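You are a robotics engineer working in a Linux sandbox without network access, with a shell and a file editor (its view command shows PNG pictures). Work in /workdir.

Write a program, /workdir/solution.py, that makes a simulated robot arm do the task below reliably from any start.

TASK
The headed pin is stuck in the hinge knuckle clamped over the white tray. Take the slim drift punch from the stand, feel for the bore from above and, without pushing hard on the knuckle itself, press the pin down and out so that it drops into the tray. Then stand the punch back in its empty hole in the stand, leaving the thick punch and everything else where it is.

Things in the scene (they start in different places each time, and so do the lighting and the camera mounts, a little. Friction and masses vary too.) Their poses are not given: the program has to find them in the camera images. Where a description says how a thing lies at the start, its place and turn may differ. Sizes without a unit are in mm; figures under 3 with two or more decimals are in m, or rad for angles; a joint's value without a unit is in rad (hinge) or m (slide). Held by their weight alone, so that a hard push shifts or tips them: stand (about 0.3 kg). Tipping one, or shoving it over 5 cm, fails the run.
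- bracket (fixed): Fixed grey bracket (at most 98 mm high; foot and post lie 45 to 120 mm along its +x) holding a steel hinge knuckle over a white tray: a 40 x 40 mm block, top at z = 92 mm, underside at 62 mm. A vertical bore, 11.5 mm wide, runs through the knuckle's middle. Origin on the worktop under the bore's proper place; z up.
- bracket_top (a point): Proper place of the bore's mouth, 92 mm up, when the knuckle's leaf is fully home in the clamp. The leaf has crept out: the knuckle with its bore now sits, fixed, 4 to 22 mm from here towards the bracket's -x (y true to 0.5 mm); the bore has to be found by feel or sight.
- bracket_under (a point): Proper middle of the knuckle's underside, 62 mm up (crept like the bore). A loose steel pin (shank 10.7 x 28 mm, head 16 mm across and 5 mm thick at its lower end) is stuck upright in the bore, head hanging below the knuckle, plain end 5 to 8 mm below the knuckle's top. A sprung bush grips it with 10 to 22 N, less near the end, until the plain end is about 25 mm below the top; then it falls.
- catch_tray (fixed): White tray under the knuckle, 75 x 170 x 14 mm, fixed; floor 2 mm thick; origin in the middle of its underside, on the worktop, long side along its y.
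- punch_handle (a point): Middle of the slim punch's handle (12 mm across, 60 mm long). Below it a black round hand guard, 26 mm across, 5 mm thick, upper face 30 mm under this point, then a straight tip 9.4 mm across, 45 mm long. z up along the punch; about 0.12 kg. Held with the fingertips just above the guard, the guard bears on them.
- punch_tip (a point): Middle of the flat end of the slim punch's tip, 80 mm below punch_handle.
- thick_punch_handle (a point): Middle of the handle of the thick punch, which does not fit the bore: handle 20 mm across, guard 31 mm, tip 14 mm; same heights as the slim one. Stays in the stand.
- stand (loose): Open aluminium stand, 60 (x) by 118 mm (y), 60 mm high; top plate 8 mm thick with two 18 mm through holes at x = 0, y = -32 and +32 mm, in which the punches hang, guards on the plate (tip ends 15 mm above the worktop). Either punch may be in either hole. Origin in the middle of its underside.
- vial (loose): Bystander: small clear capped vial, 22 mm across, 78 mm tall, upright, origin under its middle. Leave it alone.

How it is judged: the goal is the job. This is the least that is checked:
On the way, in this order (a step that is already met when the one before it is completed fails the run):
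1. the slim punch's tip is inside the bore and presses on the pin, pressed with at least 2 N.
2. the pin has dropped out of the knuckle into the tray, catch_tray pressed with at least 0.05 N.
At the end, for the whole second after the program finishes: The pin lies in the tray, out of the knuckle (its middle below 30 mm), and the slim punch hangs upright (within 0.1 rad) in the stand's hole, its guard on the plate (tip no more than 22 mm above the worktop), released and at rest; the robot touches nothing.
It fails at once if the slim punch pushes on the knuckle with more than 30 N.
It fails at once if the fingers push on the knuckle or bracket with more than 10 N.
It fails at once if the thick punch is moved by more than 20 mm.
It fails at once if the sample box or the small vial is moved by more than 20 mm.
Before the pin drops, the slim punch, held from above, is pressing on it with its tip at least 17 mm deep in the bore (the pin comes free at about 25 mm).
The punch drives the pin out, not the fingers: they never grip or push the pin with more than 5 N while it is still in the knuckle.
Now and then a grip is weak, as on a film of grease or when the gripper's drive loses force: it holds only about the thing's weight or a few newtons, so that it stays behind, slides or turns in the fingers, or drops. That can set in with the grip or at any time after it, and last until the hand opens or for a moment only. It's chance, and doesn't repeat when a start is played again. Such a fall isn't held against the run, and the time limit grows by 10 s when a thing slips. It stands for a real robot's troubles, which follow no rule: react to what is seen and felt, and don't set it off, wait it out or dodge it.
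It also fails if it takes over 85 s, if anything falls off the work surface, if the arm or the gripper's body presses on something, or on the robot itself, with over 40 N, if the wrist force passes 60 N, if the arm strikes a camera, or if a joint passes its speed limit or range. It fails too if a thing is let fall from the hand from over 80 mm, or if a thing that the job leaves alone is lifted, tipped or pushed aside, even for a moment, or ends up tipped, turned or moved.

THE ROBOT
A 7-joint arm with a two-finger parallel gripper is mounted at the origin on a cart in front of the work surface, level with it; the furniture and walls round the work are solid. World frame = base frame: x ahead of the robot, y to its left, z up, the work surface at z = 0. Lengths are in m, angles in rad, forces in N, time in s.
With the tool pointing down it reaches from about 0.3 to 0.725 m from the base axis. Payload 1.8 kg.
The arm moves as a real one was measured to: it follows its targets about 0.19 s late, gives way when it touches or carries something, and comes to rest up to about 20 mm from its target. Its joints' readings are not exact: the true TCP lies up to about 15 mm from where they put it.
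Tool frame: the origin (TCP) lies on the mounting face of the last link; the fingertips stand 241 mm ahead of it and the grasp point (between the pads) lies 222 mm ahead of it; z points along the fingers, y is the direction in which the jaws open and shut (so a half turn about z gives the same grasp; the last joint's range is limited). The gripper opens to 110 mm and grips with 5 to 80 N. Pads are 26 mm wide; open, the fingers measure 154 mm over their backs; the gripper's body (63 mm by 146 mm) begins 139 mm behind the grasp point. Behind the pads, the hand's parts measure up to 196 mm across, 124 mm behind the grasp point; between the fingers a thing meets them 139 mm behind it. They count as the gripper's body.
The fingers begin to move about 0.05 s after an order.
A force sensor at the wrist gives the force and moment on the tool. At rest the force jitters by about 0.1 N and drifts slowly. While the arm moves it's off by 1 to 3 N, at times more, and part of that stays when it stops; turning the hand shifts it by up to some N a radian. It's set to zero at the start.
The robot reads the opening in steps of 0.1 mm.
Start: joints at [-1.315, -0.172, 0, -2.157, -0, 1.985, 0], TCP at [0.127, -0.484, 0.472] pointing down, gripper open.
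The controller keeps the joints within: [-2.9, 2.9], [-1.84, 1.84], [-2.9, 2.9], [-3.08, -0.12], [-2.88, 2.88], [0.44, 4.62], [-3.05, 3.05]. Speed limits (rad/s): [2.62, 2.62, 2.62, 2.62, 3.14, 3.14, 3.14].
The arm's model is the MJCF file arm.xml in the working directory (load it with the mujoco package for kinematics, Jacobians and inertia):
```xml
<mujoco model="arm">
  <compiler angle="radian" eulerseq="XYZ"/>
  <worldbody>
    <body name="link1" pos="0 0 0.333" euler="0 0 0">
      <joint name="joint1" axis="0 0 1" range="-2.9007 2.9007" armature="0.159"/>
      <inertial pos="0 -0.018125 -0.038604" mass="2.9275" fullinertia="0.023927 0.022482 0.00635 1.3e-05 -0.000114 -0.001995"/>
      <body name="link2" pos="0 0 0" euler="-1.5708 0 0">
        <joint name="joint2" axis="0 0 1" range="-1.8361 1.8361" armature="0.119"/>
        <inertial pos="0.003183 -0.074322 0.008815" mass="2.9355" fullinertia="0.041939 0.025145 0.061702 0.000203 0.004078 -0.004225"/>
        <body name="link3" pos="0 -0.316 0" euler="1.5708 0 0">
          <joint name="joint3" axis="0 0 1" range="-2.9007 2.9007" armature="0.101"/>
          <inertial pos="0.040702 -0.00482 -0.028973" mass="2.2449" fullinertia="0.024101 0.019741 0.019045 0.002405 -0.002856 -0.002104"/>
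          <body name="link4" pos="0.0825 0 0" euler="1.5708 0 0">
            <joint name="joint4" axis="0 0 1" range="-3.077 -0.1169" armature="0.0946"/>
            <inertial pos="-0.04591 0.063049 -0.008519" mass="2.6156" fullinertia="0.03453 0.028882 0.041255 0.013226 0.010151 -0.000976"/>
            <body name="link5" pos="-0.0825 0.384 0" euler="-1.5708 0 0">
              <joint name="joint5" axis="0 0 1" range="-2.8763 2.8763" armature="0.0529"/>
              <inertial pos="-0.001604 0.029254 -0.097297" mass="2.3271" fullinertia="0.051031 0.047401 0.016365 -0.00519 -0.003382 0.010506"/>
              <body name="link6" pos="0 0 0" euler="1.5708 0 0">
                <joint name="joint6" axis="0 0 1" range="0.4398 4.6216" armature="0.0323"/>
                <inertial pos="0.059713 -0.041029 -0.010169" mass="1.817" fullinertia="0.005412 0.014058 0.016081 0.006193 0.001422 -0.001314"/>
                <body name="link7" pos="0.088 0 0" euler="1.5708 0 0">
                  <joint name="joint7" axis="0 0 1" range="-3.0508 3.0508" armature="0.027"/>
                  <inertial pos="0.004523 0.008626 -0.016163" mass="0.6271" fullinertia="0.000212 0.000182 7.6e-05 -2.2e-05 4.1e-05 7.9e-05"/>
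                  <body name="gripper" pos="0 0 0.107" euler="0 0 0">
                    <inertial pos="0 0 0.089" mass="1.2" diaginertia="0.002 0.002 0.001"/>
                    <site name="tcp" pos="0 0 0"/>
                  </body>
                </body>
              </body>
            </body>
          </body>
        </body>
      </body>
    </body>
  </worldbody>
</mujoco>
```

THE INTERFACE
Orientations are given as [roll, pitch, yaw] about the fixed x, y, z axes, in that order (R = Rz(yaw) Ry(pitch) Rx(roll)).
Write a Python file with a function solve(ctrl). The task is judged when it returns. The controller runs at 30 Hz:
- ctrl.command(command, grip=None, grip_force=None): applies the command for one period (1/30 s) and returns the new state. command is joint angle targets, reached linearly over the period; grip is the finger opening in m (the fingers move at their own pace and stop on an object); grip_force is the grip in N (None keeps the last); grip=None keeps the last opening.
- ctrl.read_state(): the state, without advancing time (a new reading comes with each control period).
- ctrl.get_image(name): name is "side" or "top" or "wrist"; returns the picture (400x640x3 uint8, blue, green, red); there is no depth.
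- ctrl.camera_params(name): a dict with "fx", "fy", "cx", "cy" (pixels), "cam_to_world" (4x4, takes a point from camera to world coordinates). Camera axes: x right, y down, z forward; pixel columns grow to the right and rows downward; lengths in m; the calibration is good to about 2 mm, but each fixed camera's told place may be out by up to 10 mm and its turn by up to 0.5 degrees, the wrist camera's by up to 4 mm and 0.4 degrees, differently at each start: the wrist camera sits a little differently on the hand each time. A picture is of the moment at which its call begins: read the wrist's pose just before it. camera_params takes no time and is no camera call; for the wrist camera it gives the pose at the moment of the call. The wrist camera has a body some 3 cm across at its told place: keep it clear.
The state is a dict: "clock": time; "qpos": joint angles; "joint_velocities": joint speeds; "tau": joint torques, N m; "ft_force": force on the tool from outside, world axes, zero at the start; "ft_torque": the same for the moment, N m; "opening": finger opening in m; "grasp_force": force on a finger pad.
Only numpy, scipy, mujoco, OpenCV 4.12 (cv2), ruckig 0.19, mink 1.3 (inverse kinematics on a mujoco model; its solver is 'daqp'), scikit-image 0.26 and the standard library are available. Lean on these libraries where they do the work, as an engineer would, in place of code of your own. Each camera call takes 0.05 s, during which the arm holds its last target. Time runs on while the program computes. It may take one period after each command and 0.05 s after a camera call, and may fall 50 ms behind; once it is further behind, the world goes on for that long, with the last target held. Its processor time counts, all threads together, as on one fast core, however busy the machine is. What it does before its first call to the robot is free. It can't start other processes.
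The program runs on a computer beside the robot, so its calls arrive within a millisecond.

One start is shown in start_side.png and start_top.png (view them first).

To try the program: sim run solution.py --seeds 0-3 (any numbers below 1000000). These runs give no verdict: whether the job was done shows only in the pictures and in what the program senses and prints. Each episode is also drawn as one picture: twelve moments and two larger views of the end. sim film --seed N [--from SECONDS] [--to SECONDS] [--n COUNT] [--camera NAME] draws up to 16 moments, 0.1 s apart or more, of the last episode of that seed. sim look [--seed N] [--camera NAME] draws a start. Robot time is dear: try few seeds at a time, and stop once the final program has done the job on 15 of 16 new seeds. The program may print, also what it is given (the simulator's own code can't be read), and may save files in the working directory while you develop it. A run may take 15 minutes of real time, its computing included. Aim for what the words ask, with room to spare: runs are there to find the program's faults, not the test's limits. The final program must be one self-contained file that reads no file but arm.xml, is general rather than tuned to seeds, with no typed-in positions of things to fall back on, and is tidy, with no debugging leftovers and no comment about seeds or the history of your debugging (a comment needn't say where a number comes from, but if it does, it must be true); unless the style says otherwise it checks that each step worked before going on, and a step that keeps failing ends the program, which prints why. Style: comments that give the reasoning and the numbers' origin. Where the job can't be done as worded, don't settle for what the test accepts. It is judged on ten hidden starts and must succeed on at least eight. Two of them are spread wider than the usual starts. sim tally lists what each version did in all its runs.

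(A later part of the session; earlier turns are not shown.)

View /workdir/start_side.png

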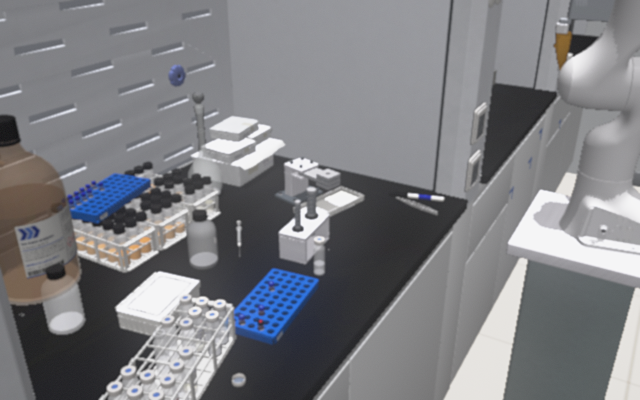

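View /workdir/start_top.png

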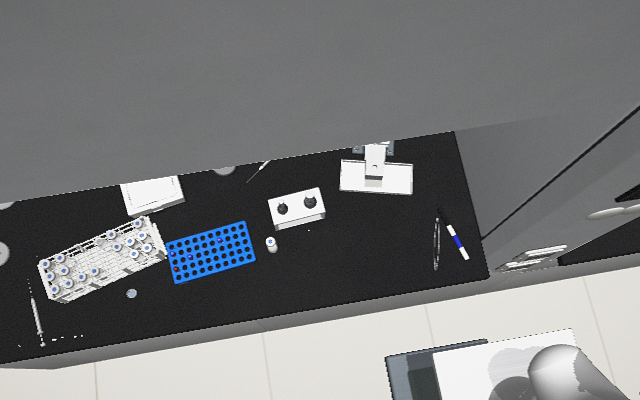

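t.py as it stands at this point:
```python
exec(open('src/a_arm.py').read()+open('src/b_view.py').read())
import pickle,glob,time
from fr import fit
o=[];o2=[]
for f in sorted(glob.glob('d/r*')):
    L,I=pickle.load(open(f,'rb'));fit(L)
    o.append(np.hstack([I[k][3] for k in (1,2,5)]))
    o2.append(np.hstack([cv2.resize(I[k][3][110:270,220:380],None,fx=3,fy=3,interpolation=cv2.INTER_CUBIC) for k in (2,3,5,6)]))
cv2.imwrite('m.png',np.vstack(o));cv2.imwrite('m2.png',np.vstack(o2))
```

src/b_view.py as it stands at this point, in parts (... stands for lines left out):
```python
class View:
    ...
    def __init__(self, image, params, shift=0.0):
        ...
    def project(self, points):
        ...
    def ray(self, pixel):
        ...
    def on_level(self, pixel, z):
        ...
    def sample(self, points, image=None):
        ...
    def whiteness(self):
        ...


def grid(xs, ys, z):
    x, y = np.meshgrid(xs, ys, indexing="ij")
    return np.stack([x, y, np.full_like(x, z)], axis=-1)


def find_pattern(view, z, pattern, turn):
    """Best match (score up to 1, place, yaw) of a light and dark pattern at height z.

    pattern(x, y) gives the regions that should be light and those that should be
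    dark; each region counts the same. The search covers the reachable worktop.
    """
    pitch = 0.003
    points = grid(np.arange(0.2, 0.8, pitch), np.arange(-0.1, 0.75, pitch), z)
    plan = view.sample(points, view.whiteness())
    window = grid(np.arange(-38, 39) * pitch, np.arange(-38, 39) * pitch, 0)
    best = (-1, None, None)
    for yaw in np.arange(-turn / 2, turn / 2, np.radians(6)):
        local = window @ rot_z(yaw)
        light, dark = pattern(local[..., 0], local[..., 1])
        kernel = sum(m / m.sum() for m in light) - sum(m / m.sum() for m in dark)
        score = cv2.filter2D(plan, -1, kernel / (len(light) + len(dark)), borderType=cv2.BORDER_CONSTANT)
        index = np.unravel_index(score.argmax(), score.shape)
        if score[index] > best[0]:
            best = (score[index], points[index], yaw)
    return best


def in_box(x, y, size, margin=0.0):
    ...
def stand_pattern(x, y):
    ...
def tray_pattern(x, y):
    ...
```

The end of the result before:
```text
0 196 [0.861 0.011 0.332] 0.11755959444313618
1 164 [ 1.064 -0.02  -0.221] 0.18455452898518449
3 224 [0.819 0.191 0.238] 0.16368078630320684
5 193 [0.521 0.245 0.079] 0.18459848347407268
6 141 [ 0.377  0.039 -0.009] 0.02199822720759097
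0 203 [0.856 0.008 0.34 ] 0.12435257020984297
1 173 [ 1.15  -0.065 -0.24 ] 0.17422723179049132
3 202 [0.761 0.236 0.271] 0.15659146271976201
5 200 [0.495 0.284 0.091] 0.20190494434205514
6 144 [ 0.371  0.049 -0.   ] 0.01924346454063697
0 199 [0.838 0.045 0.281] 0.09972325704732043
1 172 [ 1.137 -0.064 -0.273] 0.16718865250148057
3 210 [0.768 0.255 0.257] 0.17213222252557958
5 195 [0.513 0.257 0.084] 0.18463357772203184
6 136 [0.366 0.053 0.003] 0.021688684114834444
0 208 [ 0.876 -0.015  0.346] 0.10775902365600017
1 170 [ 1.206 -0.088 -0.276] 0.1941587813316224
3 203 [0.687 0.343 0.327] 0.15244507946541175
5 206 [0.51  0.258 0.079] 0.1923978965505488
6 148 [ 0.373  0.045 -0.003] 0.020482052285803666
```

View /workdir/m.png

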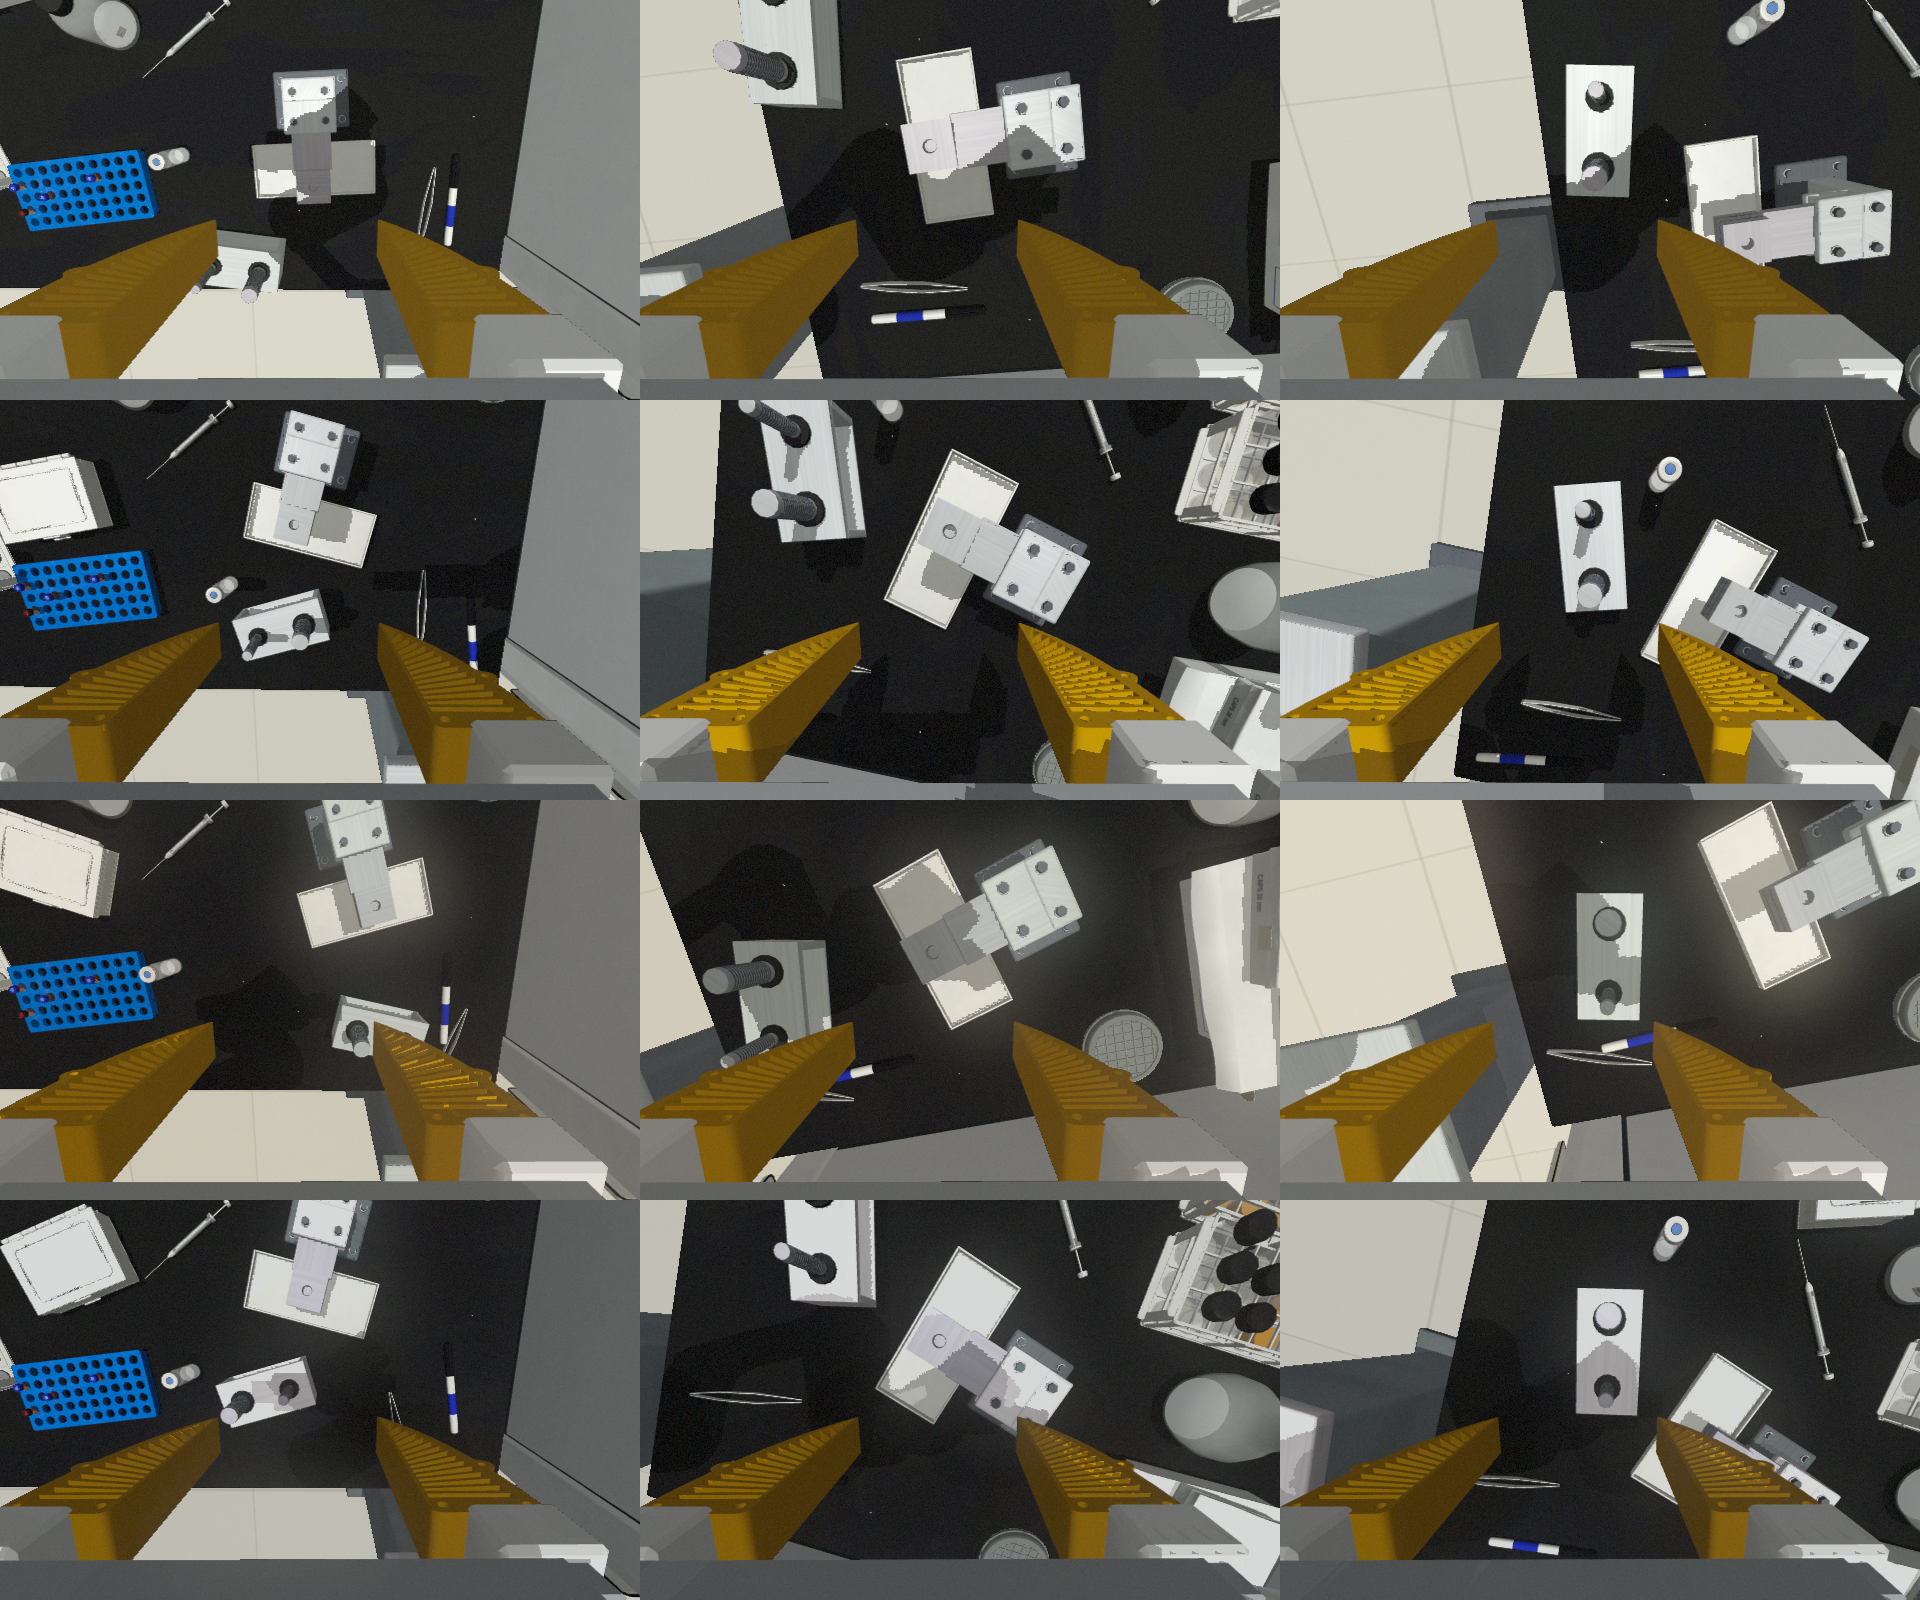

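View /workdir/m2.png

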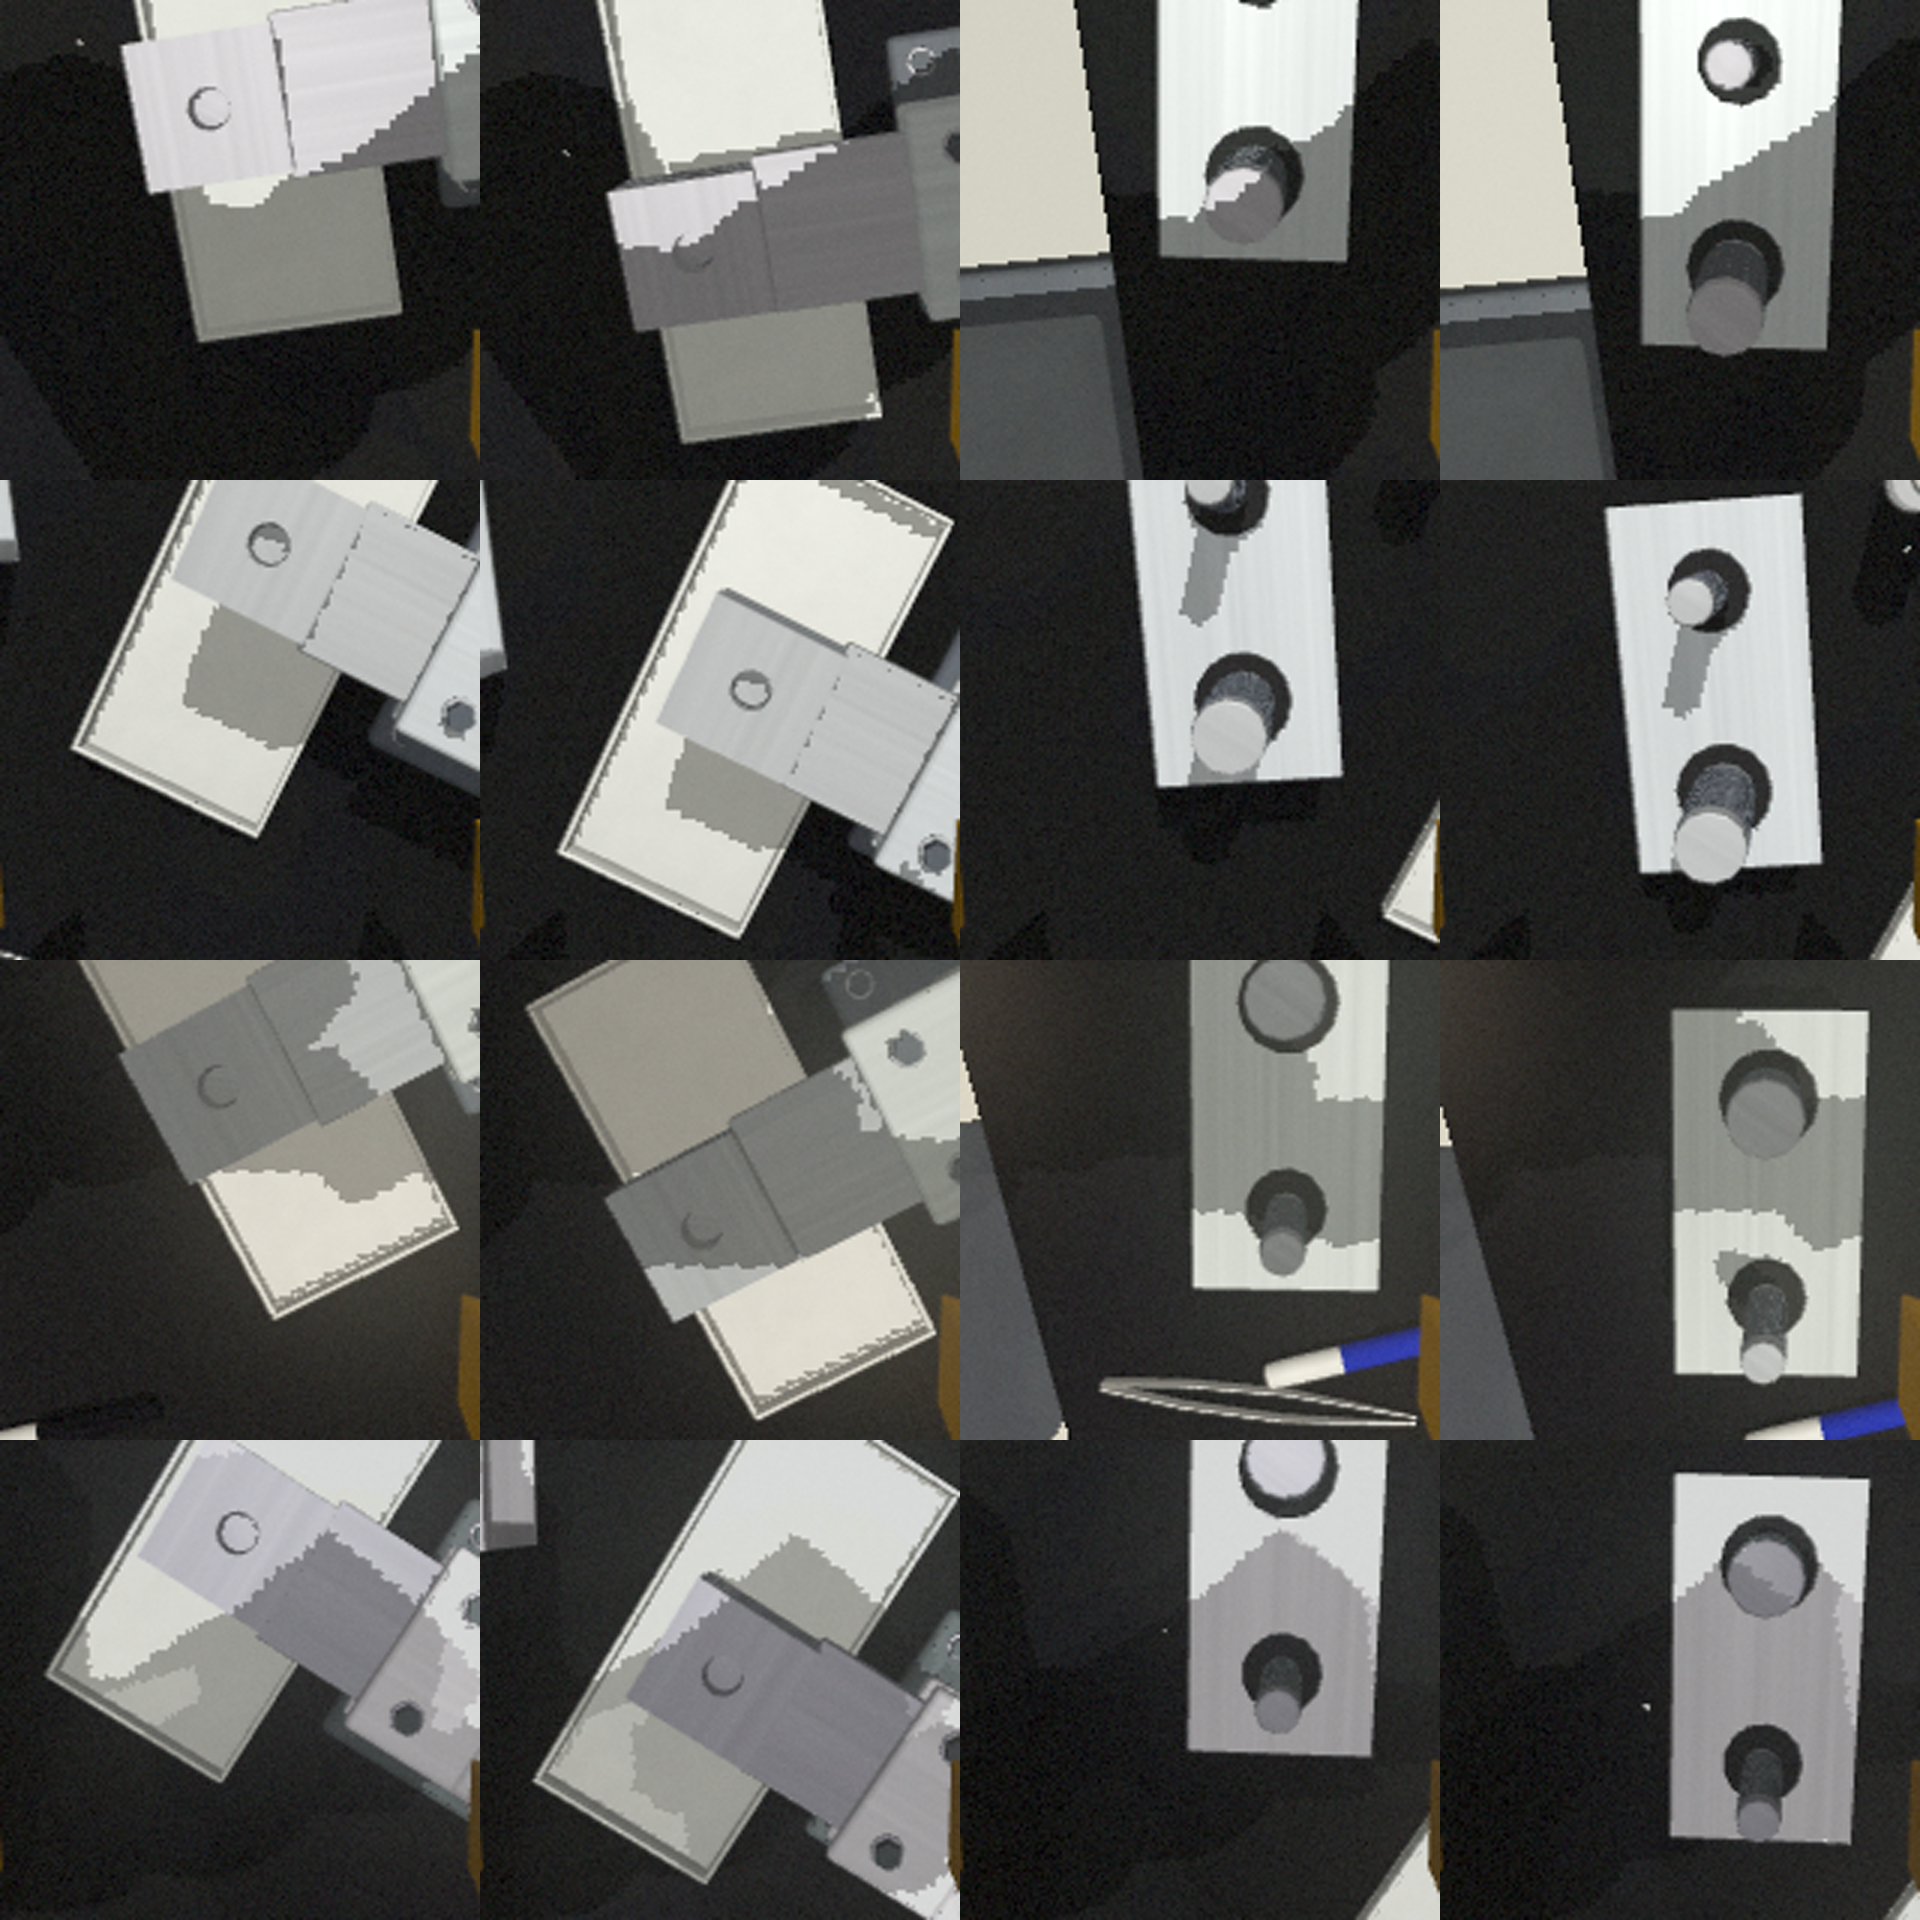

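```bash
cd /workdir; cat > src/c_measure.py <<'E'


def camera_shift(view, pos, rot, opening):
    """Error of the wrist camera's told place, in its own axes.

    The front corners of the open fingertips are at known places, so the camera must be
    where the lines of sight to them cross. This also takes up most of the error in its turn.
    """
    blue, _, red = cv2.split(cv2.resize(view.image, None, fx=2, fy=2).astype(np.float32))
    rows, cols = np.nonzero((red - blue > 30) & (red > 1.7 * blue))
    orange = np.c_[cols, rows] / 2 - 0.25
    lhs, rhs = np.zeros((3, 3)), np.zeros(3)
    for side in (-1, 1):
        corner = pos + rot @ [PAD_WIDTH / 2, side * opening / 2, 0]
        near = orange[np.linalg.norm(orange - view.project(corner), axis=1) < 20]
        if len(near) < 50:
            raise Failure("the wrist camera does not see the fingertips")
        ray = view.ray(near[np.argmin(near @ [0.6 * side, 1])])
        across = np.eye(3) - np.outer(ray, ray) / (ray @ ray)
        lhs += across
        rhs += across @ corner
    return view.rot.T @ (np.linalg.solve(lhs, rhs) - view.origin)


def find_edges(view, points, towards_dark, reach):
    """Pixels of the light-to-dark edges near points, and which of them are distinct.

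    Edges are ranked by brightness ratio: that of a shadow is under 2, that of a light
    thing against a black one is more.
    """
    pitch = 0.00025
    offsets = np.arange(-reach, reach + pitch / 2, pitch)
    lines = view.sample(points[:, None] + offsets[:, None] * towards_dark[:, None])
    smooth = ndimage.gaussian_filter1d(lines, 2, axis=1)
    log = np.log(smooth + 10)
    drop = log[:, :-8] - log[:, 8:]
    index = drop.argmax(axis=1) + 4
    # The edge itself is the centre of the fall in plain brightness.
    fall = np.maximum(-np.gradient(smooth, axis=1), 0) ** 2
    fall *= np.abs(np.arange(len(offsets)) - index[:, None]) <= 6
    offset = fall @ offsets / (fall.sum(axis=1) + 1e-9)
    return view.project(points + offset[:, None] * towards_dark), drop.max(axis=1) > 0.45


def fit_outline(view, outline, guess, reaches):
    """Fit outline(params) -> (points, directions to the dark side) to the picture.

    Returns the parameters and the share of the outline that lies on an edge.
    """
    params = np.array(guess, float)
    for reach in reaches:
        points, normals = outline(params)
        pixels, distinct = find_edges(view, points, normals, reach)
        along = view.project(points + 1e-3 * np.cross(normals, UP)) - view.project(points)
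        across = along[:, ::-1] * [1, -1] / np.linalg.norm(along, axis=1, keepdims=True)

        def misfit(p):
            return ((view.project(outline(p)[0]) - pixels) * across).sum(axis=1) * distinct

        for scale in (2.0, 0.4):
            params = least_squares(misfit, params, loss="cauchy", f_scale=scale, x_scale=1e-3,
                                   max_nfev=15).x
    return params, np.mean(distinct & (np.abs(misfit(params)) < 1))


def fit_rectangle(view, size, centre, yaw):
    """Place and yaw of a light level rectangle; its known size gives its height."""
    spread = np.linspace(-0.45, 0.45, 24)
    points, normals = [], []
    for normal in np.array([[1, 0, 0], [-1, 0, 0], [0, 1, 0], [0, -1, 0]]):
        points += [(normal / 2 + s * np.cross(normal, UP)) * [*size, 0] for s in spread]
        normals += [normal] * len(spread)

    def outline(p):
        rot = rot_z(p[3])
        return p[:3] + points @ rot.T, normals @ rot.T

    params, share = fit_outline(view, outline, [*centre, yaw], (0.010, 0.003))
    return params[:3], params[3], share


def circle(count, span=2 * np.pi, middle=0.0):
    angles = middle + span * ((np.arange(count) + 0.5) / count - 0.5)
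    return np.c_[np.cos(angles), np.sin(angles), np.zeros(count)]


def fit_guard(view, centre):
    """Centre and radius of a level black guard near centre, and how well it fits."""
    spokes = circle(48)

    def outline(p):
        return [p[0], p[1], centre[2]] + p[2] * spokes, -spokes

    params, share = fit_outline(view, outline, [*centre[:2], 0.014], (0.007, 0.0025))
    return np.r_[params[:2], centre[2]], params[2], share


def find_bore(views, centre, yaw, reach):
    """Best place for the bore's mouth within reach (x, y along yaw) of centre, and its score.

    The pin's end is as bright as the knuckle, so the bore shows only as a thin dark ring
    or crescent. The score is the darkening just inside the rim, capped for each spoke so
    that a faint long arc beats a short piece of hard shadow.
    """
    spokes = circle(36)
    for pitch in (0.0005, 0.0001):
        steps = [np.arange(-r, r + pitch / 2, pitch) for r in reach]
        places = centre + grid(*steps, 0).reshape(-1, 3) @ rot_z(yaw).T
        score = np.zeros(len(places))
        for view in views:
            inner, outer, far = (np.log(view.sample(places[:, None] + r * spokes) + 10)
                                 for r in (BORE_R - 0.0005, BORE_R + 0.0007, BORE_R + 0.0016))
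            score += np.tanh((outer - inner) / 0.12).mean(axis=1)
            score -= 0.5 * np.tanh(np.abs(far - outer) / 0.12).mean(axis=1)
        centre, reach = places[score.argmax()], (0.0006, 0.0006)
    return centre, score.max() / len(views)
E
python - <<'E'
s=open('/workdir/src/b_view.py').read()
s=s.replace('''def find_pattern(view, z, pattern, turn):''','''def find_pattern(view, z, pattern, yaws, near=None):''')
s=s.replace('''The search covers the reachable worktop.''','''The search covers the reachable worktop,
    or only the surroundings of near.''')
s=s.replace('''    points = grid(np.arange(0.2, 0.8, pitch), np.arange(-0.1, 0.75, pitch), z)
''','''    low, high = ((0.2, -0.1), (0.8, 0.75)) if near is None else (near - 0.15, near + 0.15)
    points = grid(np.arange(low[0], high[0], pitch), np.arange(low[1], high[1], pitch), z)
''')
s=s.replace("np.arange(-turn / 2, turn / 2, np.radians(6))","yaws")
s=s.replace("kernel / (len(light) + len(dark)), borderType","np.float32(kernel / (len(light) + len(dark))),\n                             borderType")
open('/workdir/src/b_view.py','w').write(s)
E
cat > lib.py <<'E'
import glob,pickle,time
exec(''.join(open(f).read() for f in sorted(glob.glob('src/*.py'))))
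np.set_printoptions(precision=4,suppress=True,linewidth=160)
class _C:
    def read_state(s):return dict(qpos=np.zeros(7)+[0,0,0,-2,0,2,0],ft_force=np.zeros(3))
AR=Arm(_C())
def crop(v,P,pts=[],h=25,k=8):
    u=np.round(v.project(P)).astype(int);im=cv2.copyMakeBorder(v.image,h,h,h,h,0)[u[1]:u[1]+2*h,u[0]:u[0]+2*h]
    z=cv2.resize(im,None,fx=k,fy=k,interpolation=cv2.INTER_CUBIC)
    for p in pts:
        w=(v.project(p)-u+h+.5)*k;cv2.circle(z,(int(w[0]),int(w[1])),1,(0,0,255),-1)
    return z
E
cat > t.py <<'E'
from lib import *
o=[]
for f in sorted(glob.glob('d/r*')):
    L,I=pickle.load(open(f,'rb'));print(f)
    sh=[camera_shift(View(im,p),*AR.kinematics(s['qpos']),s['opening']) for n,s,p,im in I[1:]];print(np.mean(sh,0),np.std(sh,0))
    V=[View(im,p,sh[0]) for n,s,p,im in I]
    Y=np.radians(np.arange(-90,90,6))
    t=time.time();tr=find_pattern(V[1],.014,tray_pattern,Y);st=find_pattern(V[0],.06,stand_pattern,Y);row=[]
    for k in (2,3,4):
        c=find_pattern(V[k],.014,tray_pattern,tr[2]+np.radians([-6,-3,0,3,6]),tr[1]);p,y,q=fit_rectangle(V[k],TRAY_SIZE,c[1],c[2])
        if k==2:p0,y0=p,y
        b,sc=find_bore([V[k]],p0+[0,0,.078]+rot_z(y0)@[-.008,0,0],y0,(.02,.005))
        print('tray',round(c[0],2),p,round(y,3),round(q,2),'bore',b,(b-p0)@rot_z(y0),round(sc,2));row.append(crop(V[k],b,b+BORE_R*circle(12),15,12))
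    for k in (5,6):
        c=find_pattern(V[k],.06,stand_pattern,st[2]+np.radians([-12,-6,0,6,12]),st[1]);p,y,q=fit_rectangle(V[k],STAND_SIZE,c[1],c[2])
        print('stand',round(c[0],2),p,round(y,3),round(q,2),end='')
        for sg in(-1,1):
            h=p+rot_z(y)@[0,sg*.032,.003];g,r,q=fit_guard(V[k],h);print(' |',(g-h)[:2]*1e3,round(r*1e3,1),round(q,2),end='')
        print()
    print(time.time()-t);o.append(np.hstack(row))
cv2.imwrite('m.png',np.vstack(o))
E
python t.py
```

View /workdir/m.png

```text
d/r218798692.pk
[-0.0001  0.0003  0.0019] [0.0001 0.0001 0.0003]
tray 0.89 [0.501  0.275  0.0177] 0.049 0.82 bore [0.4908 0.275  0.0957] [-0.0101  0.0005  0.078 ] 0.7
tray 0.75 [0.5013 0.2759 0.0186] 0.048 0.82 bore [0.491  0.2758 0.0957] [-0.0099  0.0013  0.078 ] 0.47
tray 0.74 [0.5025 0.2746 0.019 ] 0.045 0.83 bore [0.492  0.2745 0.0957] [-0.009 -0.     0.078] 0.37
stand 0.61 [0.3706 0.387  0.0652] -0.13 1.0 | [0.0104 0.1117] 15.2 0.69 | [-0.0444 -0.2628] 12.6 0.81
stand 0.7 [0.3707 0.3875 0.0654] -0.13 0.95 | [-0.0293  0.253 ] 15.2 0.73 | [-0.064  -0.1942] 12.6 1.0
2.178379774093628
d/r218799469.pk
[-0.0012 -0.002  -0.0014] [0.0001 0.0001 0.0004]
tray 0.94 [0.5642 0.2843 0.0185] -0.251 0.92 bore [0.5486 0.2882 0.0965] [-0.0161 -0.0001  0.078 ] 0.21
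tray 0.94 [0.5644 0.2852 0.0195] -0.251 0.91 bore [0.5481 0.2888 0.0965] [-0.0167  0.0004  0.078 ] 0.23
tray 0.94 [0.5657 0.2841 0.0199] -0.253 0.91 bore [0.5493 0.2879 0.0965] [-0.0153 -0.0002  0.078 ] 0.24
stand 0.58 [0.4289 0.3238 0.0652] 0.275 1.0 | [-0.1902  0.1422] 15.3 0.71 | [-0.2895 -0.0427] 12.7 0.83
stand 0.61 [0.4289 0.3246 0.0662] 0.275 0.93 | [-0.2438  0.359 ] 15.3 0.75 | [-0.1832 -0.1312] 12.7 0.81
2.041109085083008
d/r218800230.pk
[ 0.0022 -0.0013  0.0006] [0.0002 0.0001 0.0003]
tray 0.9 [0.5906 0.2011 0.0178] 0.267 0.83 bore [0.5845 0.2004 0.0958] [-0.0061  0.0009  0.078 ] 0.55
tray 0.83 [0.5913 0.202  0.0193] 0.265 0.82 bore [0.5848 0.2007 0.0958] [-0.0057  0.0011  0.078 ] 0.49
tray 0.85 [0.5923 0.2006 0.0196] 0.263 0.84 bore [0.5859 0.1992 0.0958] [-0.005  -0.0006  0.078 ] 0.47
stand 0.53 [0.4199 0.1846 0.0647] -0.219 1.0 | [-0.1191  0.2476] 12.8 0.81 | [-0.2327  0.1276] 15.2 1.0
stand 0.62 [0.4202 0.1853 0.065 ] -0.22 0.95 | [-0.0102  0.5342] 12.8 0.83 | [-0.2148  0.0182] 15.3 0.67
2.1154115200042725
d/r218802717.pk
[-0.0004  0.0017 -0.0022] [0.0001 0.0001 0.0003]
tray 0.94 [0.6008 0.2781 0.0181] -0.252 0.91 bore [0.5996 0.2803 0.0961] [-0.0017  0.0018  0.078 ] 0.81
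tray 0.88 [0.6012 0.2791 0.0195] -0.252 0.91 bore [0.5999 0.2807 0.0961] [-0.0015  0.0023  0.078 ] 0.49
tray 0.92 [0.6024 0.2779 0.0199] -0.254 0.91 bore [0.6009 0.2793 0.0961] [-0.0002  0.0012  0.078 ] 0.49
stand 0.56 [0.4737 0.3401 0.0654] 0.284 1.0 | [-0.1824  0.2277] 12.8 0.81 | [-0.2227  0.1046] 15.2 0.79
stand 0.63 [0.4738 0.341  0.0665] 0.282 1.0 | [-0.1973  0.3419] 12.8 0.83 | [-0.1662 -0.0954] 15.2 0.73
2.0474042892456055
```

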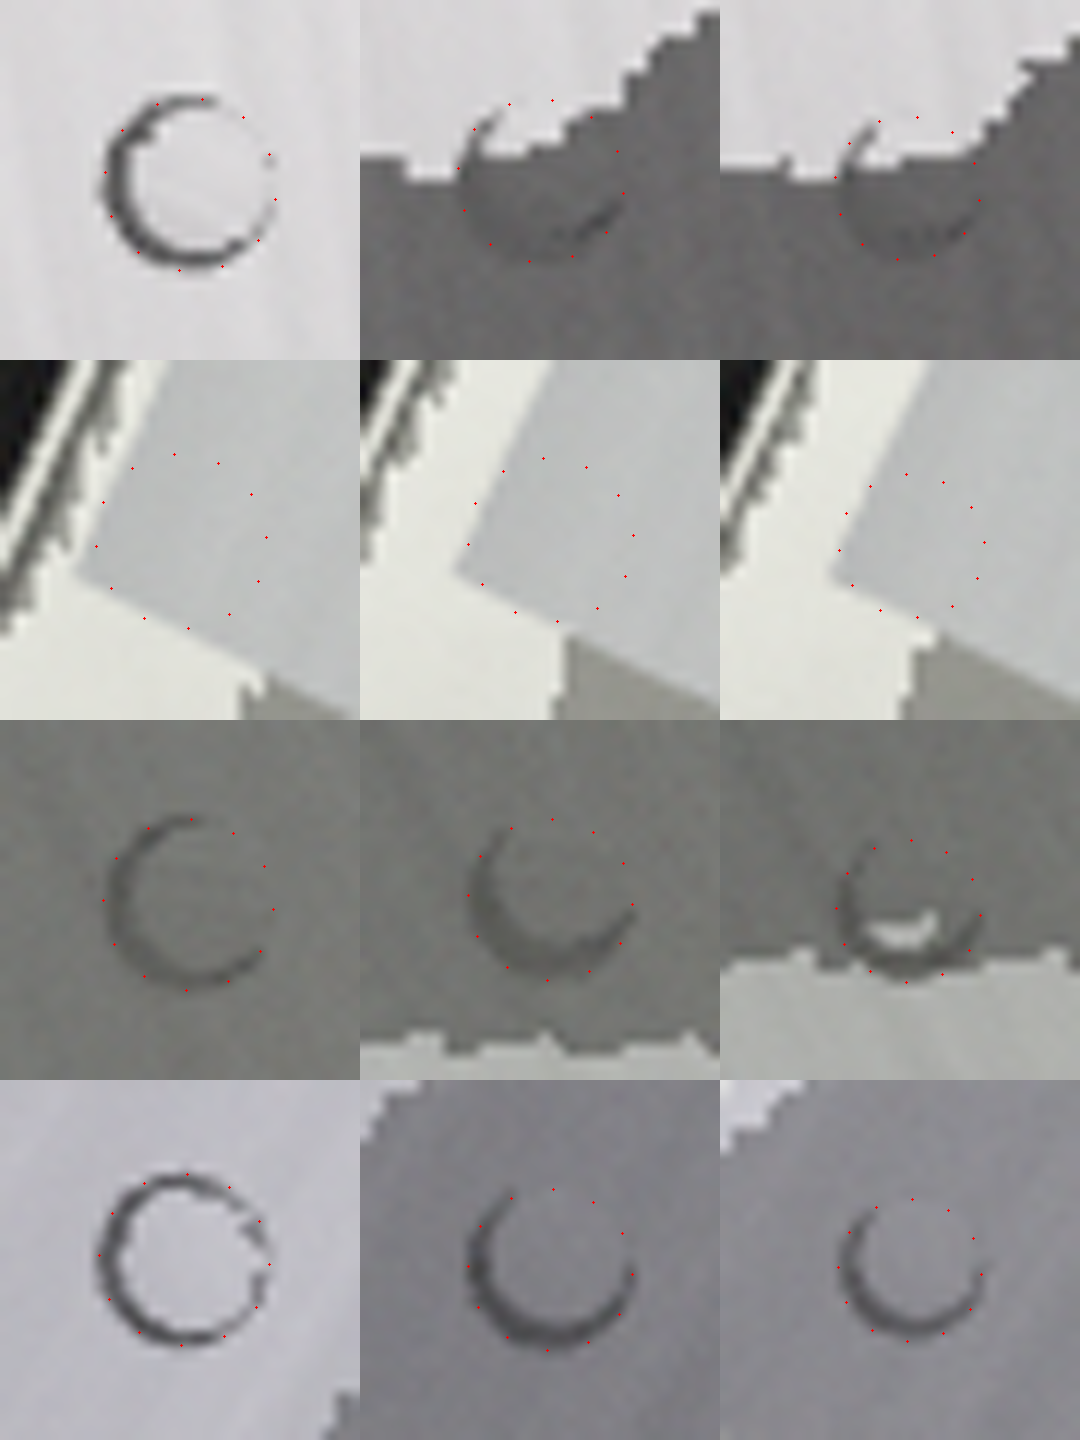

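```bash
cd /workdir; python - <<'E'
s=open('src/c_measure.py').read()
i=s.index('def find_bore')
s=s[:i]+'''def find_bore(view, centre, yaw, reach):
    """Best place for the bore's mouth within reach of centre, and its score.

    The pin's end is as bright as the knuckle, so the bore shows only as a thin dark ring
    or crescent. The score is the darkening just inside the rim, capped for each spoke so
    that a faint long arc beats a short piece of hard shadow. In the coarse pass the
    knuckle's three free edges vote too.
    """
    spokes = circle(36)
    normals = np.repeat(circle(3, 1.5 * np.pi, yaw + np.pi), 8, axis=0)
    along = np.tile(np.linspace(-0.4, 0.4, 8), 3)[:, None] * np.cross(normals, UP)
    sides = KNUCKLE_WIDTH * (normals / 2 + along)

    def contrast(places, first, second):
        a, b = (np.log(view.sample(places[:, None] + offsets) + 10) for offsets in (first, second))
        return np.tanh((b - a) / 0.12)

    for pitch, side_weight in ((0.0005, 0.5), (0.0001, 0.0)):
        steps = np.arange(-reach, reach + pitch / 2, pitch)
        places = centre + grid(steps, steps, 0).reshape(-1, 3)
        inner, outer, far = ((BORE_R + r) * spokes for r in (-0.0005, 0.0007, 0.0016))
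        ring = (contrast(places, inner, outer) - 0.5 * np.abs(contrast(places, outer, far))).mean(axis=1)
        edges = np.abs(contrast(places, sides - 0.0012 * normals, sides + 0.0012 * normals)).mean(axis=1)
        best = np.argmax(ring + side_weight * edges)
        centre, reach = places[best], 0.0006
    return centre, ring[best]
'''
open('src/c_measure.py','w').write(s)
s=open('t.py').read().replace("find_bore([V[k]]","find_bore(V[k]").replace("rot_z(y0)@[-.008,0,0],y0,(.02,.005)","0,y0,.03")
open('t.py','w').write(s)
E
python t.py | grep -v stand
cat > x1.py <<'E'
def solve(ctrl):
    a=Arm(ctrl);sh=[0.]
    def look(n='wrist'):
        p=ctrl.camera_params(n);return View(ctrl.get_image(n),p,sh[0])
    def tag(s):ctrl.tag=s;print('--',s,round(a.state['clock'],1),a.pos,a.force,a.state['opening'],a.state['grasp_force'])
    Y=np.radians(np.arange(-90,90,6))
    st=find_pattern(look('top'),.06,stand_pattern,Y)
    a.move_joints(np.array([-1.315,-1.29,0,-2.52,0,1.23,0]));a.move_joints(np.array([0.9,-1.29,0,-2.52,0,1.23,0]))
    a.move_joints(a.ik(np.array([.49,.28,.27]),pointing_down(0),np.array([.6,0,0,-2.2,0,2,.6])));a.settle(.002)
    v=look();sh[0]=camera_shift(v,*a.pose(),a.state['opening'])
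    tr=find_pattern(v,.014,tray_pattern,Y)
    R=pointing_down(st[2]+np.pi/2);cx=R[:,0];cam=R@[.075,.019,0]
    a.move(tr[1]*[1,1,0]-cam+[0,0,.15],R);a.settle();v=look()
    c=find_pattern(v,.014,tray_pattern,tr[2]+np.radians([-6,-3,0,3,6]),tr[1]);p,y,q=fit_rectangle(v,TRAY_SIZE,c[1],c[2])
    b,sc=find_bore(v,p+[0,0,.078],y,.03);print('bore',b,sc,(b-p)@rot_z(y))
    a.move(st[1]*[1,1,0]-cam+[0,0,.16]);a.settle();v=look()
    c=find_pattern(v,.06,stand_pattern,st[2]+np.radians([-12,-6,0,6,12]),st[1]);p,ys,q=fit_rectangle(v,STAND_SIZE,c[1],c[2])
    G=[fit_guard(v,p+rot_z(ys)@[0,sg*.032,.003]) for sg in (-1,1)];print(G);g=min(G,key=lambda g:g[1])[0]+.002*UP
    a.grip=.04;a.move(g+.08*UP);a.settle();v=look();g2=fit_guard(v,g-.002*UP);print(g2[0]-g,g2);g[:2]=g2[0][:2]
    a.move(g+.012*UP,speed=.12);a.settle();look();a.set_grip(.017);a.tare();tag('touch')
    print(a.touch_down(.02,.012,2));tag('touched');print(a.pos-g);a.hold(.3,np.zeros(3));tag('x')
    a.move(a.goal+.0005*UP);a.settle();a.set_grip(0,50,np.zeros(3));tag('gripped');look();home=a.pos
    a.move(home+.13*UP,speed=.15);a.settle();look();tag('lifted')
    a.move(np.r_[b[:2],a.goal[2]]-.014*cx);a.move(b-.014*cx+.062*UP);a.settle();v=look();b2=find_bore(v,b,y,.005);print(b2[0]-b,b2[1]);a.tare();tag('touch')
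    print(a.touch_down(.025,.012,2));tag('touched');top=a.pos[2];print(top-.05-b[2]);a.hold(.3,np.zeros(3));v=look();b[2]=top-.05
    b3=find_bore(v,b,y,.005);print(b3[0]-b2[0],b3[1]);b=b3[0]
    a.move(a.goal+.003*UP);a.move(b+.053*UP,speed=.03);a.settle();look();a.tare();tag('insert')
    print(a.touch_down(.015,.008,2));tag('touched');print('depth',top-a.pos[2]);a.hold(.2,np.zeros(3));look()
    if top-a.pos[2]>.003:
        f=0
        for i in range(240):
            f+=.4*(a.force[2]-f);g=a.goal.copy();g[2]=max(g[2]-.008*DT,a.pos[2]-.004)
            a.step_to(g,push=-min(.9*f,24)*UP)
            if top-a.pos[2]>.031:break
        a.give_up_lead();a.hold(.3);tag('pressed');look()
    a.move(a.goal*[1,1,0]+(home[2]+.13)*UP,speed=.1);look();a.move(home+.13*UP);a.move(home+.06*UP);a.settle();look();a.tare();tag('return')
    a.move(home+.008*UP,speed=.04);print(a.touch_down(.02,.012,2));tag('down');print(a.pos-home);a.set_grip(.04,None,np.zeros(3));a.move(a.goal+.1*UP);a.settle();look();tag('end')
E
cat src/*.py x1.py dev.py > run.py; mkdir -p d/old; mv d/r* d/old; sim run run.py --seeds 1-3
```

```text
d/r218798692.pk
[-0.0001  0.0003  0.0019] [0.0001 0.0001 0.0003]
tray 0.89 [0.501  0.275  0.0177] 0.049 0.82 bore [0.4909 0.2751 0.0957] [-0.0101  0.0006  0.078 ] 0.7
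tray 0.75 [0.5013 0.2759 0.0186] 0.048 0.82 bore [0.491  0.2757 0.0957] [-0.01    0.0012  0.078 ] 0.47
tray 0.74 [0.5025 0.2746 0.019 ] 0.045 0.83 bore [0.492  0.2745 0.0957] [-0.009  -0.0001  0.078 ] 0.37
3.659209966659546
d/r218799469.pk
[-0.0012 -0.002  -0.0014] [0.0001 0.0001 0.0004]
tray 0.94 [0.5642 0.2843 0.0185] -0.251 0.92 bore [0.5659 0.2987 0.0965] [-0.0019  0.0144  0.078 ] 0.88
tray 0.94 [0.5644 0.2852 0.0195] -0.251 0.91 bore [0.5659 0.2994 0.0965] [-0.0021  0.0151  0.078 ] 0.9
tray 0.94 [0.5657 0.2841 0.0199] -0.253 0.91 bore [0.5674 0.2983 0.0965] [-0.0004  0.0144  0.078 ] 0.85
3.378999710083008
d/r218800230.pk
[ 0.0022 -0.0013  0.0006] [0.0002 0.0001 0.0003]
tray 0.9 [0.5906 0.2011 0.0178] 0.267 0.83 bore [0.5845 0.2004 0.0958] [-0.0061  0.0009  0.078 ] 0.55
tray 0.83 [0.5913 0.202  0.0193] 0.265 0.82 bore [0.5847 0.2005 0.0958] [-0.0058  0.001   0.078 ] 0.49
tray 0.85 [0.5923 0.2006 0.0196] 0.263 0.84 bore [0.5859 0.1992 0.0958] [-0.005  -0.0006  0.078 ] 0.46
3.653620958328247
d/r218802717.pk
[-0.0004  0.0017 -0.0022] [0.0001 0.0001 0.0003]
tray 0.94 [0.6008 0.2781 0.0181] -0.252 0.91 bore [0.5996 0.2802 0.0961] [-0.0017  0.0017  0.078 ] 0.81
tray 0.88 [0.6012 0.2791 0.0195] -0.252 0.91 bore [0.5999 0.2808 0.0961] [-0.0015  0.0024  0.078 ] 0.49
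tray 0.92 [0.6024 0.2779 0.0199] -0.254 0.91 bore [0.6009 0.2793 0.0961] [-0.0002  0.0012  0.078 ] 0.49
3.064082622528076
seed 1: ran (33.99 s, 0.61 s of it while the program computed)
  peaks (forces smoothed over 0.04 s; joint_speed as a share of its limit): {'wrist_N': 3.98, 'joint_speed': 0.55}
  printed:
    bore [0.5845 0.2005 0.096 ] 0.70867455 [-0.0059  0.0008  0.078 ]
    [(array([0.4127, 0.1536, 0.0679]), np.float64(0.012774188025716443), np.float64(0.7916666666666666)), (array([0.4264, 0.2158, 0.0679]), np.float64(0.015239625968064056), np.float64(0.6666666666666666))]
    [ 0.0002  0.0005 -0.002 ] (array([0.4129, 0.1541, 0.0679]), np.float64(0.012762448610638426), np.float64(0.8125))
    -- touch 14.3 [0.4128 0.154  0.0817] [-0.0687  0.0486 -0.0792] 0.017024 0.08620871230959892
    True
    -- touched 15.5 [0.4134 0.1543 0.0695] [-0.2039 -0.6471  2.2828] 0.017024 1.3464510933044949
    [ 0.0005  0.0002 -0.0004]
    -- x 15.8 [0.4141 0.1546 0.0698] [-0.1217 -0.3188  0.7298] 0.017024 0.5196160613559186
    -- gripped 16.7 [0.4135 0.1544 0.07  ] [-0.0083 -0.184   0.4045] 0.008832 50.12627768335733
    -- lifted 18.4 [0.4134 0.1543 0.1999] [ 0.2059 -0.5689 -1.2537] 0.008832 50.095566054478695
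    [0.0005 0.     0.    ] 0.46518034
    -- touch 20.9 [0.5819 0.1869 0.1577] [ 0.0373  0.0937 -0.2787] 0.008832 50.09545150523991
    True
    -- touched 22.0 [0.5816 0.1868 0.1481] [-1.2511 -0.1834  5.8968] 0.008832 50.24062631619017
    0.002063521395989129
    [0.     0.0008 0.0021] 0.5020505
    -- insert 23.9 [0.5852 0.2012 0.1506] [ 0.1704  0.069  -0.0624] 0.008832 50.13171523611163
    True
    -- touched 24.7 [0.5852 0.2012 0.1478] [-0.5593 -0.0979  2.0459] 0.008832 50.177877182522934
    depth 0.0002561022088760634
    -- return 28.5 [0.4138 0.1546 0.1299] [-0.2587 -0.1338 -0.3408] 0.008832 50.1313073424717
    True
    -- down 30.9 [0.4139 0.1545 0.07  ] [-1.8939 -0.323   7.6848] 0.008832 50.25002938848047
    [ 0.0004  0.0002 -0.0001]
    -- end 32.6 [0.4138 0.1545 0.1701] [-0.4583  0.1936  0.851 ] 0.039936 0.0
    log d/r219207614.pk
seed 2: ran (33.02 s, 0.64 s of it while the program computed)
  peaks (forces smoothed over 0.04 s; joint_speed as a share of its limit): {'wrist_N': 3.7, 'joint_speed': 0.55}
  printed:
    bore [0.5655 0.2984 0.0958] 0.885421 [-0.0019  0.0145  0.078 ]
    [(array([0.437 , 0.2927, 0.0677]), np.float64(0.015218457783144712), np.float64(0.6875)), (array([0.4197, 0.354 , 0.0677]), np.float64(0.012671916360196902), np.float64(0.7916666666666666))]
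    [-0.0002  0.0025 -0.002 ] (array([0.4194, 0.3566, 0.0677]), np.float64(0.012836731026267402), np.float64(0.8333333333333334))
    -- touch 14.4 [0.4195 0.3567 0.0815] [ 0.0314 -0.0129  0.0391] 0.017024 0.1251677144318819
    True
    -- touched 15.6 [0.4196 0.3568 0.07  ] [-1.2687 -0.4108  4.3233] 0.017024 2.2225203959703776
    [0.0002 0.0002 0.0003]
    -- x 15.9 [0.4202 0.3572 0.0704] [-0.5647 -0.0574  1.3223] 0.017024 0.7294703832940286
    -- gripped 16.8 [0.4195 0.3566 0.0707] [-0.1243 -0.2576  0.2435] 0.008832 50.26521454416525
    -- lifted 18.5 [0.4193 0.3564 0.2006] [-0.0545  0.2958 -1.5147] 0.008832 50.235474432092815
    [0.0005 0.0007 0.    ] 0.8593354
    -- touch 20.9 [0.5685 0.2846 0.1576] [ 0.2392  0.1958 -0.018 ] 0.008832 50.23576280069392
    True
    -- touched 21.7 [0.5684 0.2846 0.1516] [-0.5273 -0.2789  2.8394] 0.006912 49.99703704471358
    0.005800933437422204
    [-0.0001  0.0015  0.0058] 0.9138005
    -- insert 23.4 [0.566  0.3006 0.1544] [-0.1698 -0.1696  0.2981] 0.006912 49.99526973532056
    True
    -- touched 24.1 [0.5657 0.3005 0.1516] [-0.3219 -0.2836  2.2395] 0.006912 49.99600582452956
    depth 3.197628395609775e-05
    -- return 27.7 [0.4198 0.3569 0.1308] [-0.0981  0.0237  0.0986] 0.006912 49.995284885018805
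    True
    -- down 29.9 [0.4194 0.3566 0.0741] [-1.0825 -0.428   3.2558] 0.006912 49.99647312735874
    [-0.0001 -0.0001  0.0034]
    -- end 31.7 [0.4193 0.3564 0.1745] [-0.0064  0.3697  0.9623] 0.039936 0.0
    log d/r219209559.pk
seed 3: ran (38.25 s, 0.68 s of it while the program computed)
  peaks (forces smoothed over 0.04 s; joint_speed as a share of its limit): {'wrist_N': 9.59, 'joint_speed': 0.55}
  printed:
    bore [0.4905 0.2751 0.096 ] 0.87473017 [-0.0102  0.0005  0.078 ]
    [(array([0.3662, 0.3554, 0.0687]), np.float64(0.015271120823369786), np.float64(0.6458333333333334)), (array([0.3744, 0.4186, 0.0687]), np.float64(0.012713396391972519), np.float64(0.7916666666666666))]
    [ 0.0004  0.0016 -0.002 ] (array([0.3749, 0.4202, 0.0687]), np.float64(0.012722022798558975), np.float64(0.8125))
    -- touch 15.0 [0.375  0.4203 0.0827] [-0.0723 -0.0431 -0.017 ] 0.017024 0.10850241640582681
    True
    -- touched 16.2 [0.3749 0.4203 0.0704] [ 0.0662 -0.3341  2.3684] 0.017024 1.1746641558784177
    [ 0.      0.0001 -0.0003]
    -- x 16.5 [0.3751 0.4206 0.0706] [ 0.1193 -0.1892  1.0389] 0.017024 0.5574246612377465
    -- gripped 17.2 [0.375  0.4205 0.0709] [ 0.4335  0.1086 -0.3204] 0.008832 50.21908036336754
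    -- lifted 18.9 [0.3748 0.4204 0.2008] [ 0.3953  0.1387 -1.1847] 0.008832 50.21171083611989
    [0.0006 0.0004 0.    ] 0.289275
    -- touch 21.4 [0.4892 0.2611 0.1578] [ 0.1436 -0.1408 -0.1053] 0.006912 49.99795307521708
    True
    -- touched 22.2 [0.4893 0.2611 0.1516] [-0.6053 -0.0765  4.0081] 0.006912 49.99808309250511
    0.005616070071619947
    [0.0004 0.0019 0.0056] 0.35150442
    -- insert 23.9 [0.4918 0.2774 0.1545] [0.0415 0.1774 0.1368] 0.006912 49.99791938869748
    True
    -- touched 25.4 [0.4914 0.2772 0.1441] [-0.5603 -0.9597  2.8011] 0.006912 49.99795066716615
    depth 0.007581119742925163
    -- pressed 28.9 [0.4912 0.2771 0.1197] [ 0.0204 -1.3107 -0.2343] 0.006912 49.99985151865985
    -- return 32.7 [0.3749 0.4206 0.1305] [-0.0562  0.1436 -0.1507] 0.006912 49.999699034378864
    True
    -- down 34.8 [0.3747 0.4202 0.0749] [-0.565  -0.2508  2.2737] 0.006912 50.00000086147338
    [-0.0003 -0.0002  0.004 ]
    -- end 36.9 [0.3744 0.4201 0.1753] [-0.1125  0.1547  0.8663] 0.039936 0.0
    log d/r219216150.pk
seed 1 drawn, picture: /workdir/pics/film_11_1.png
seed 2 drawn, picture: /workdir/pics/film_11_2.png
seed 3 drawn, picture: /workdir/pics/film_11_3.png
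3 run
```

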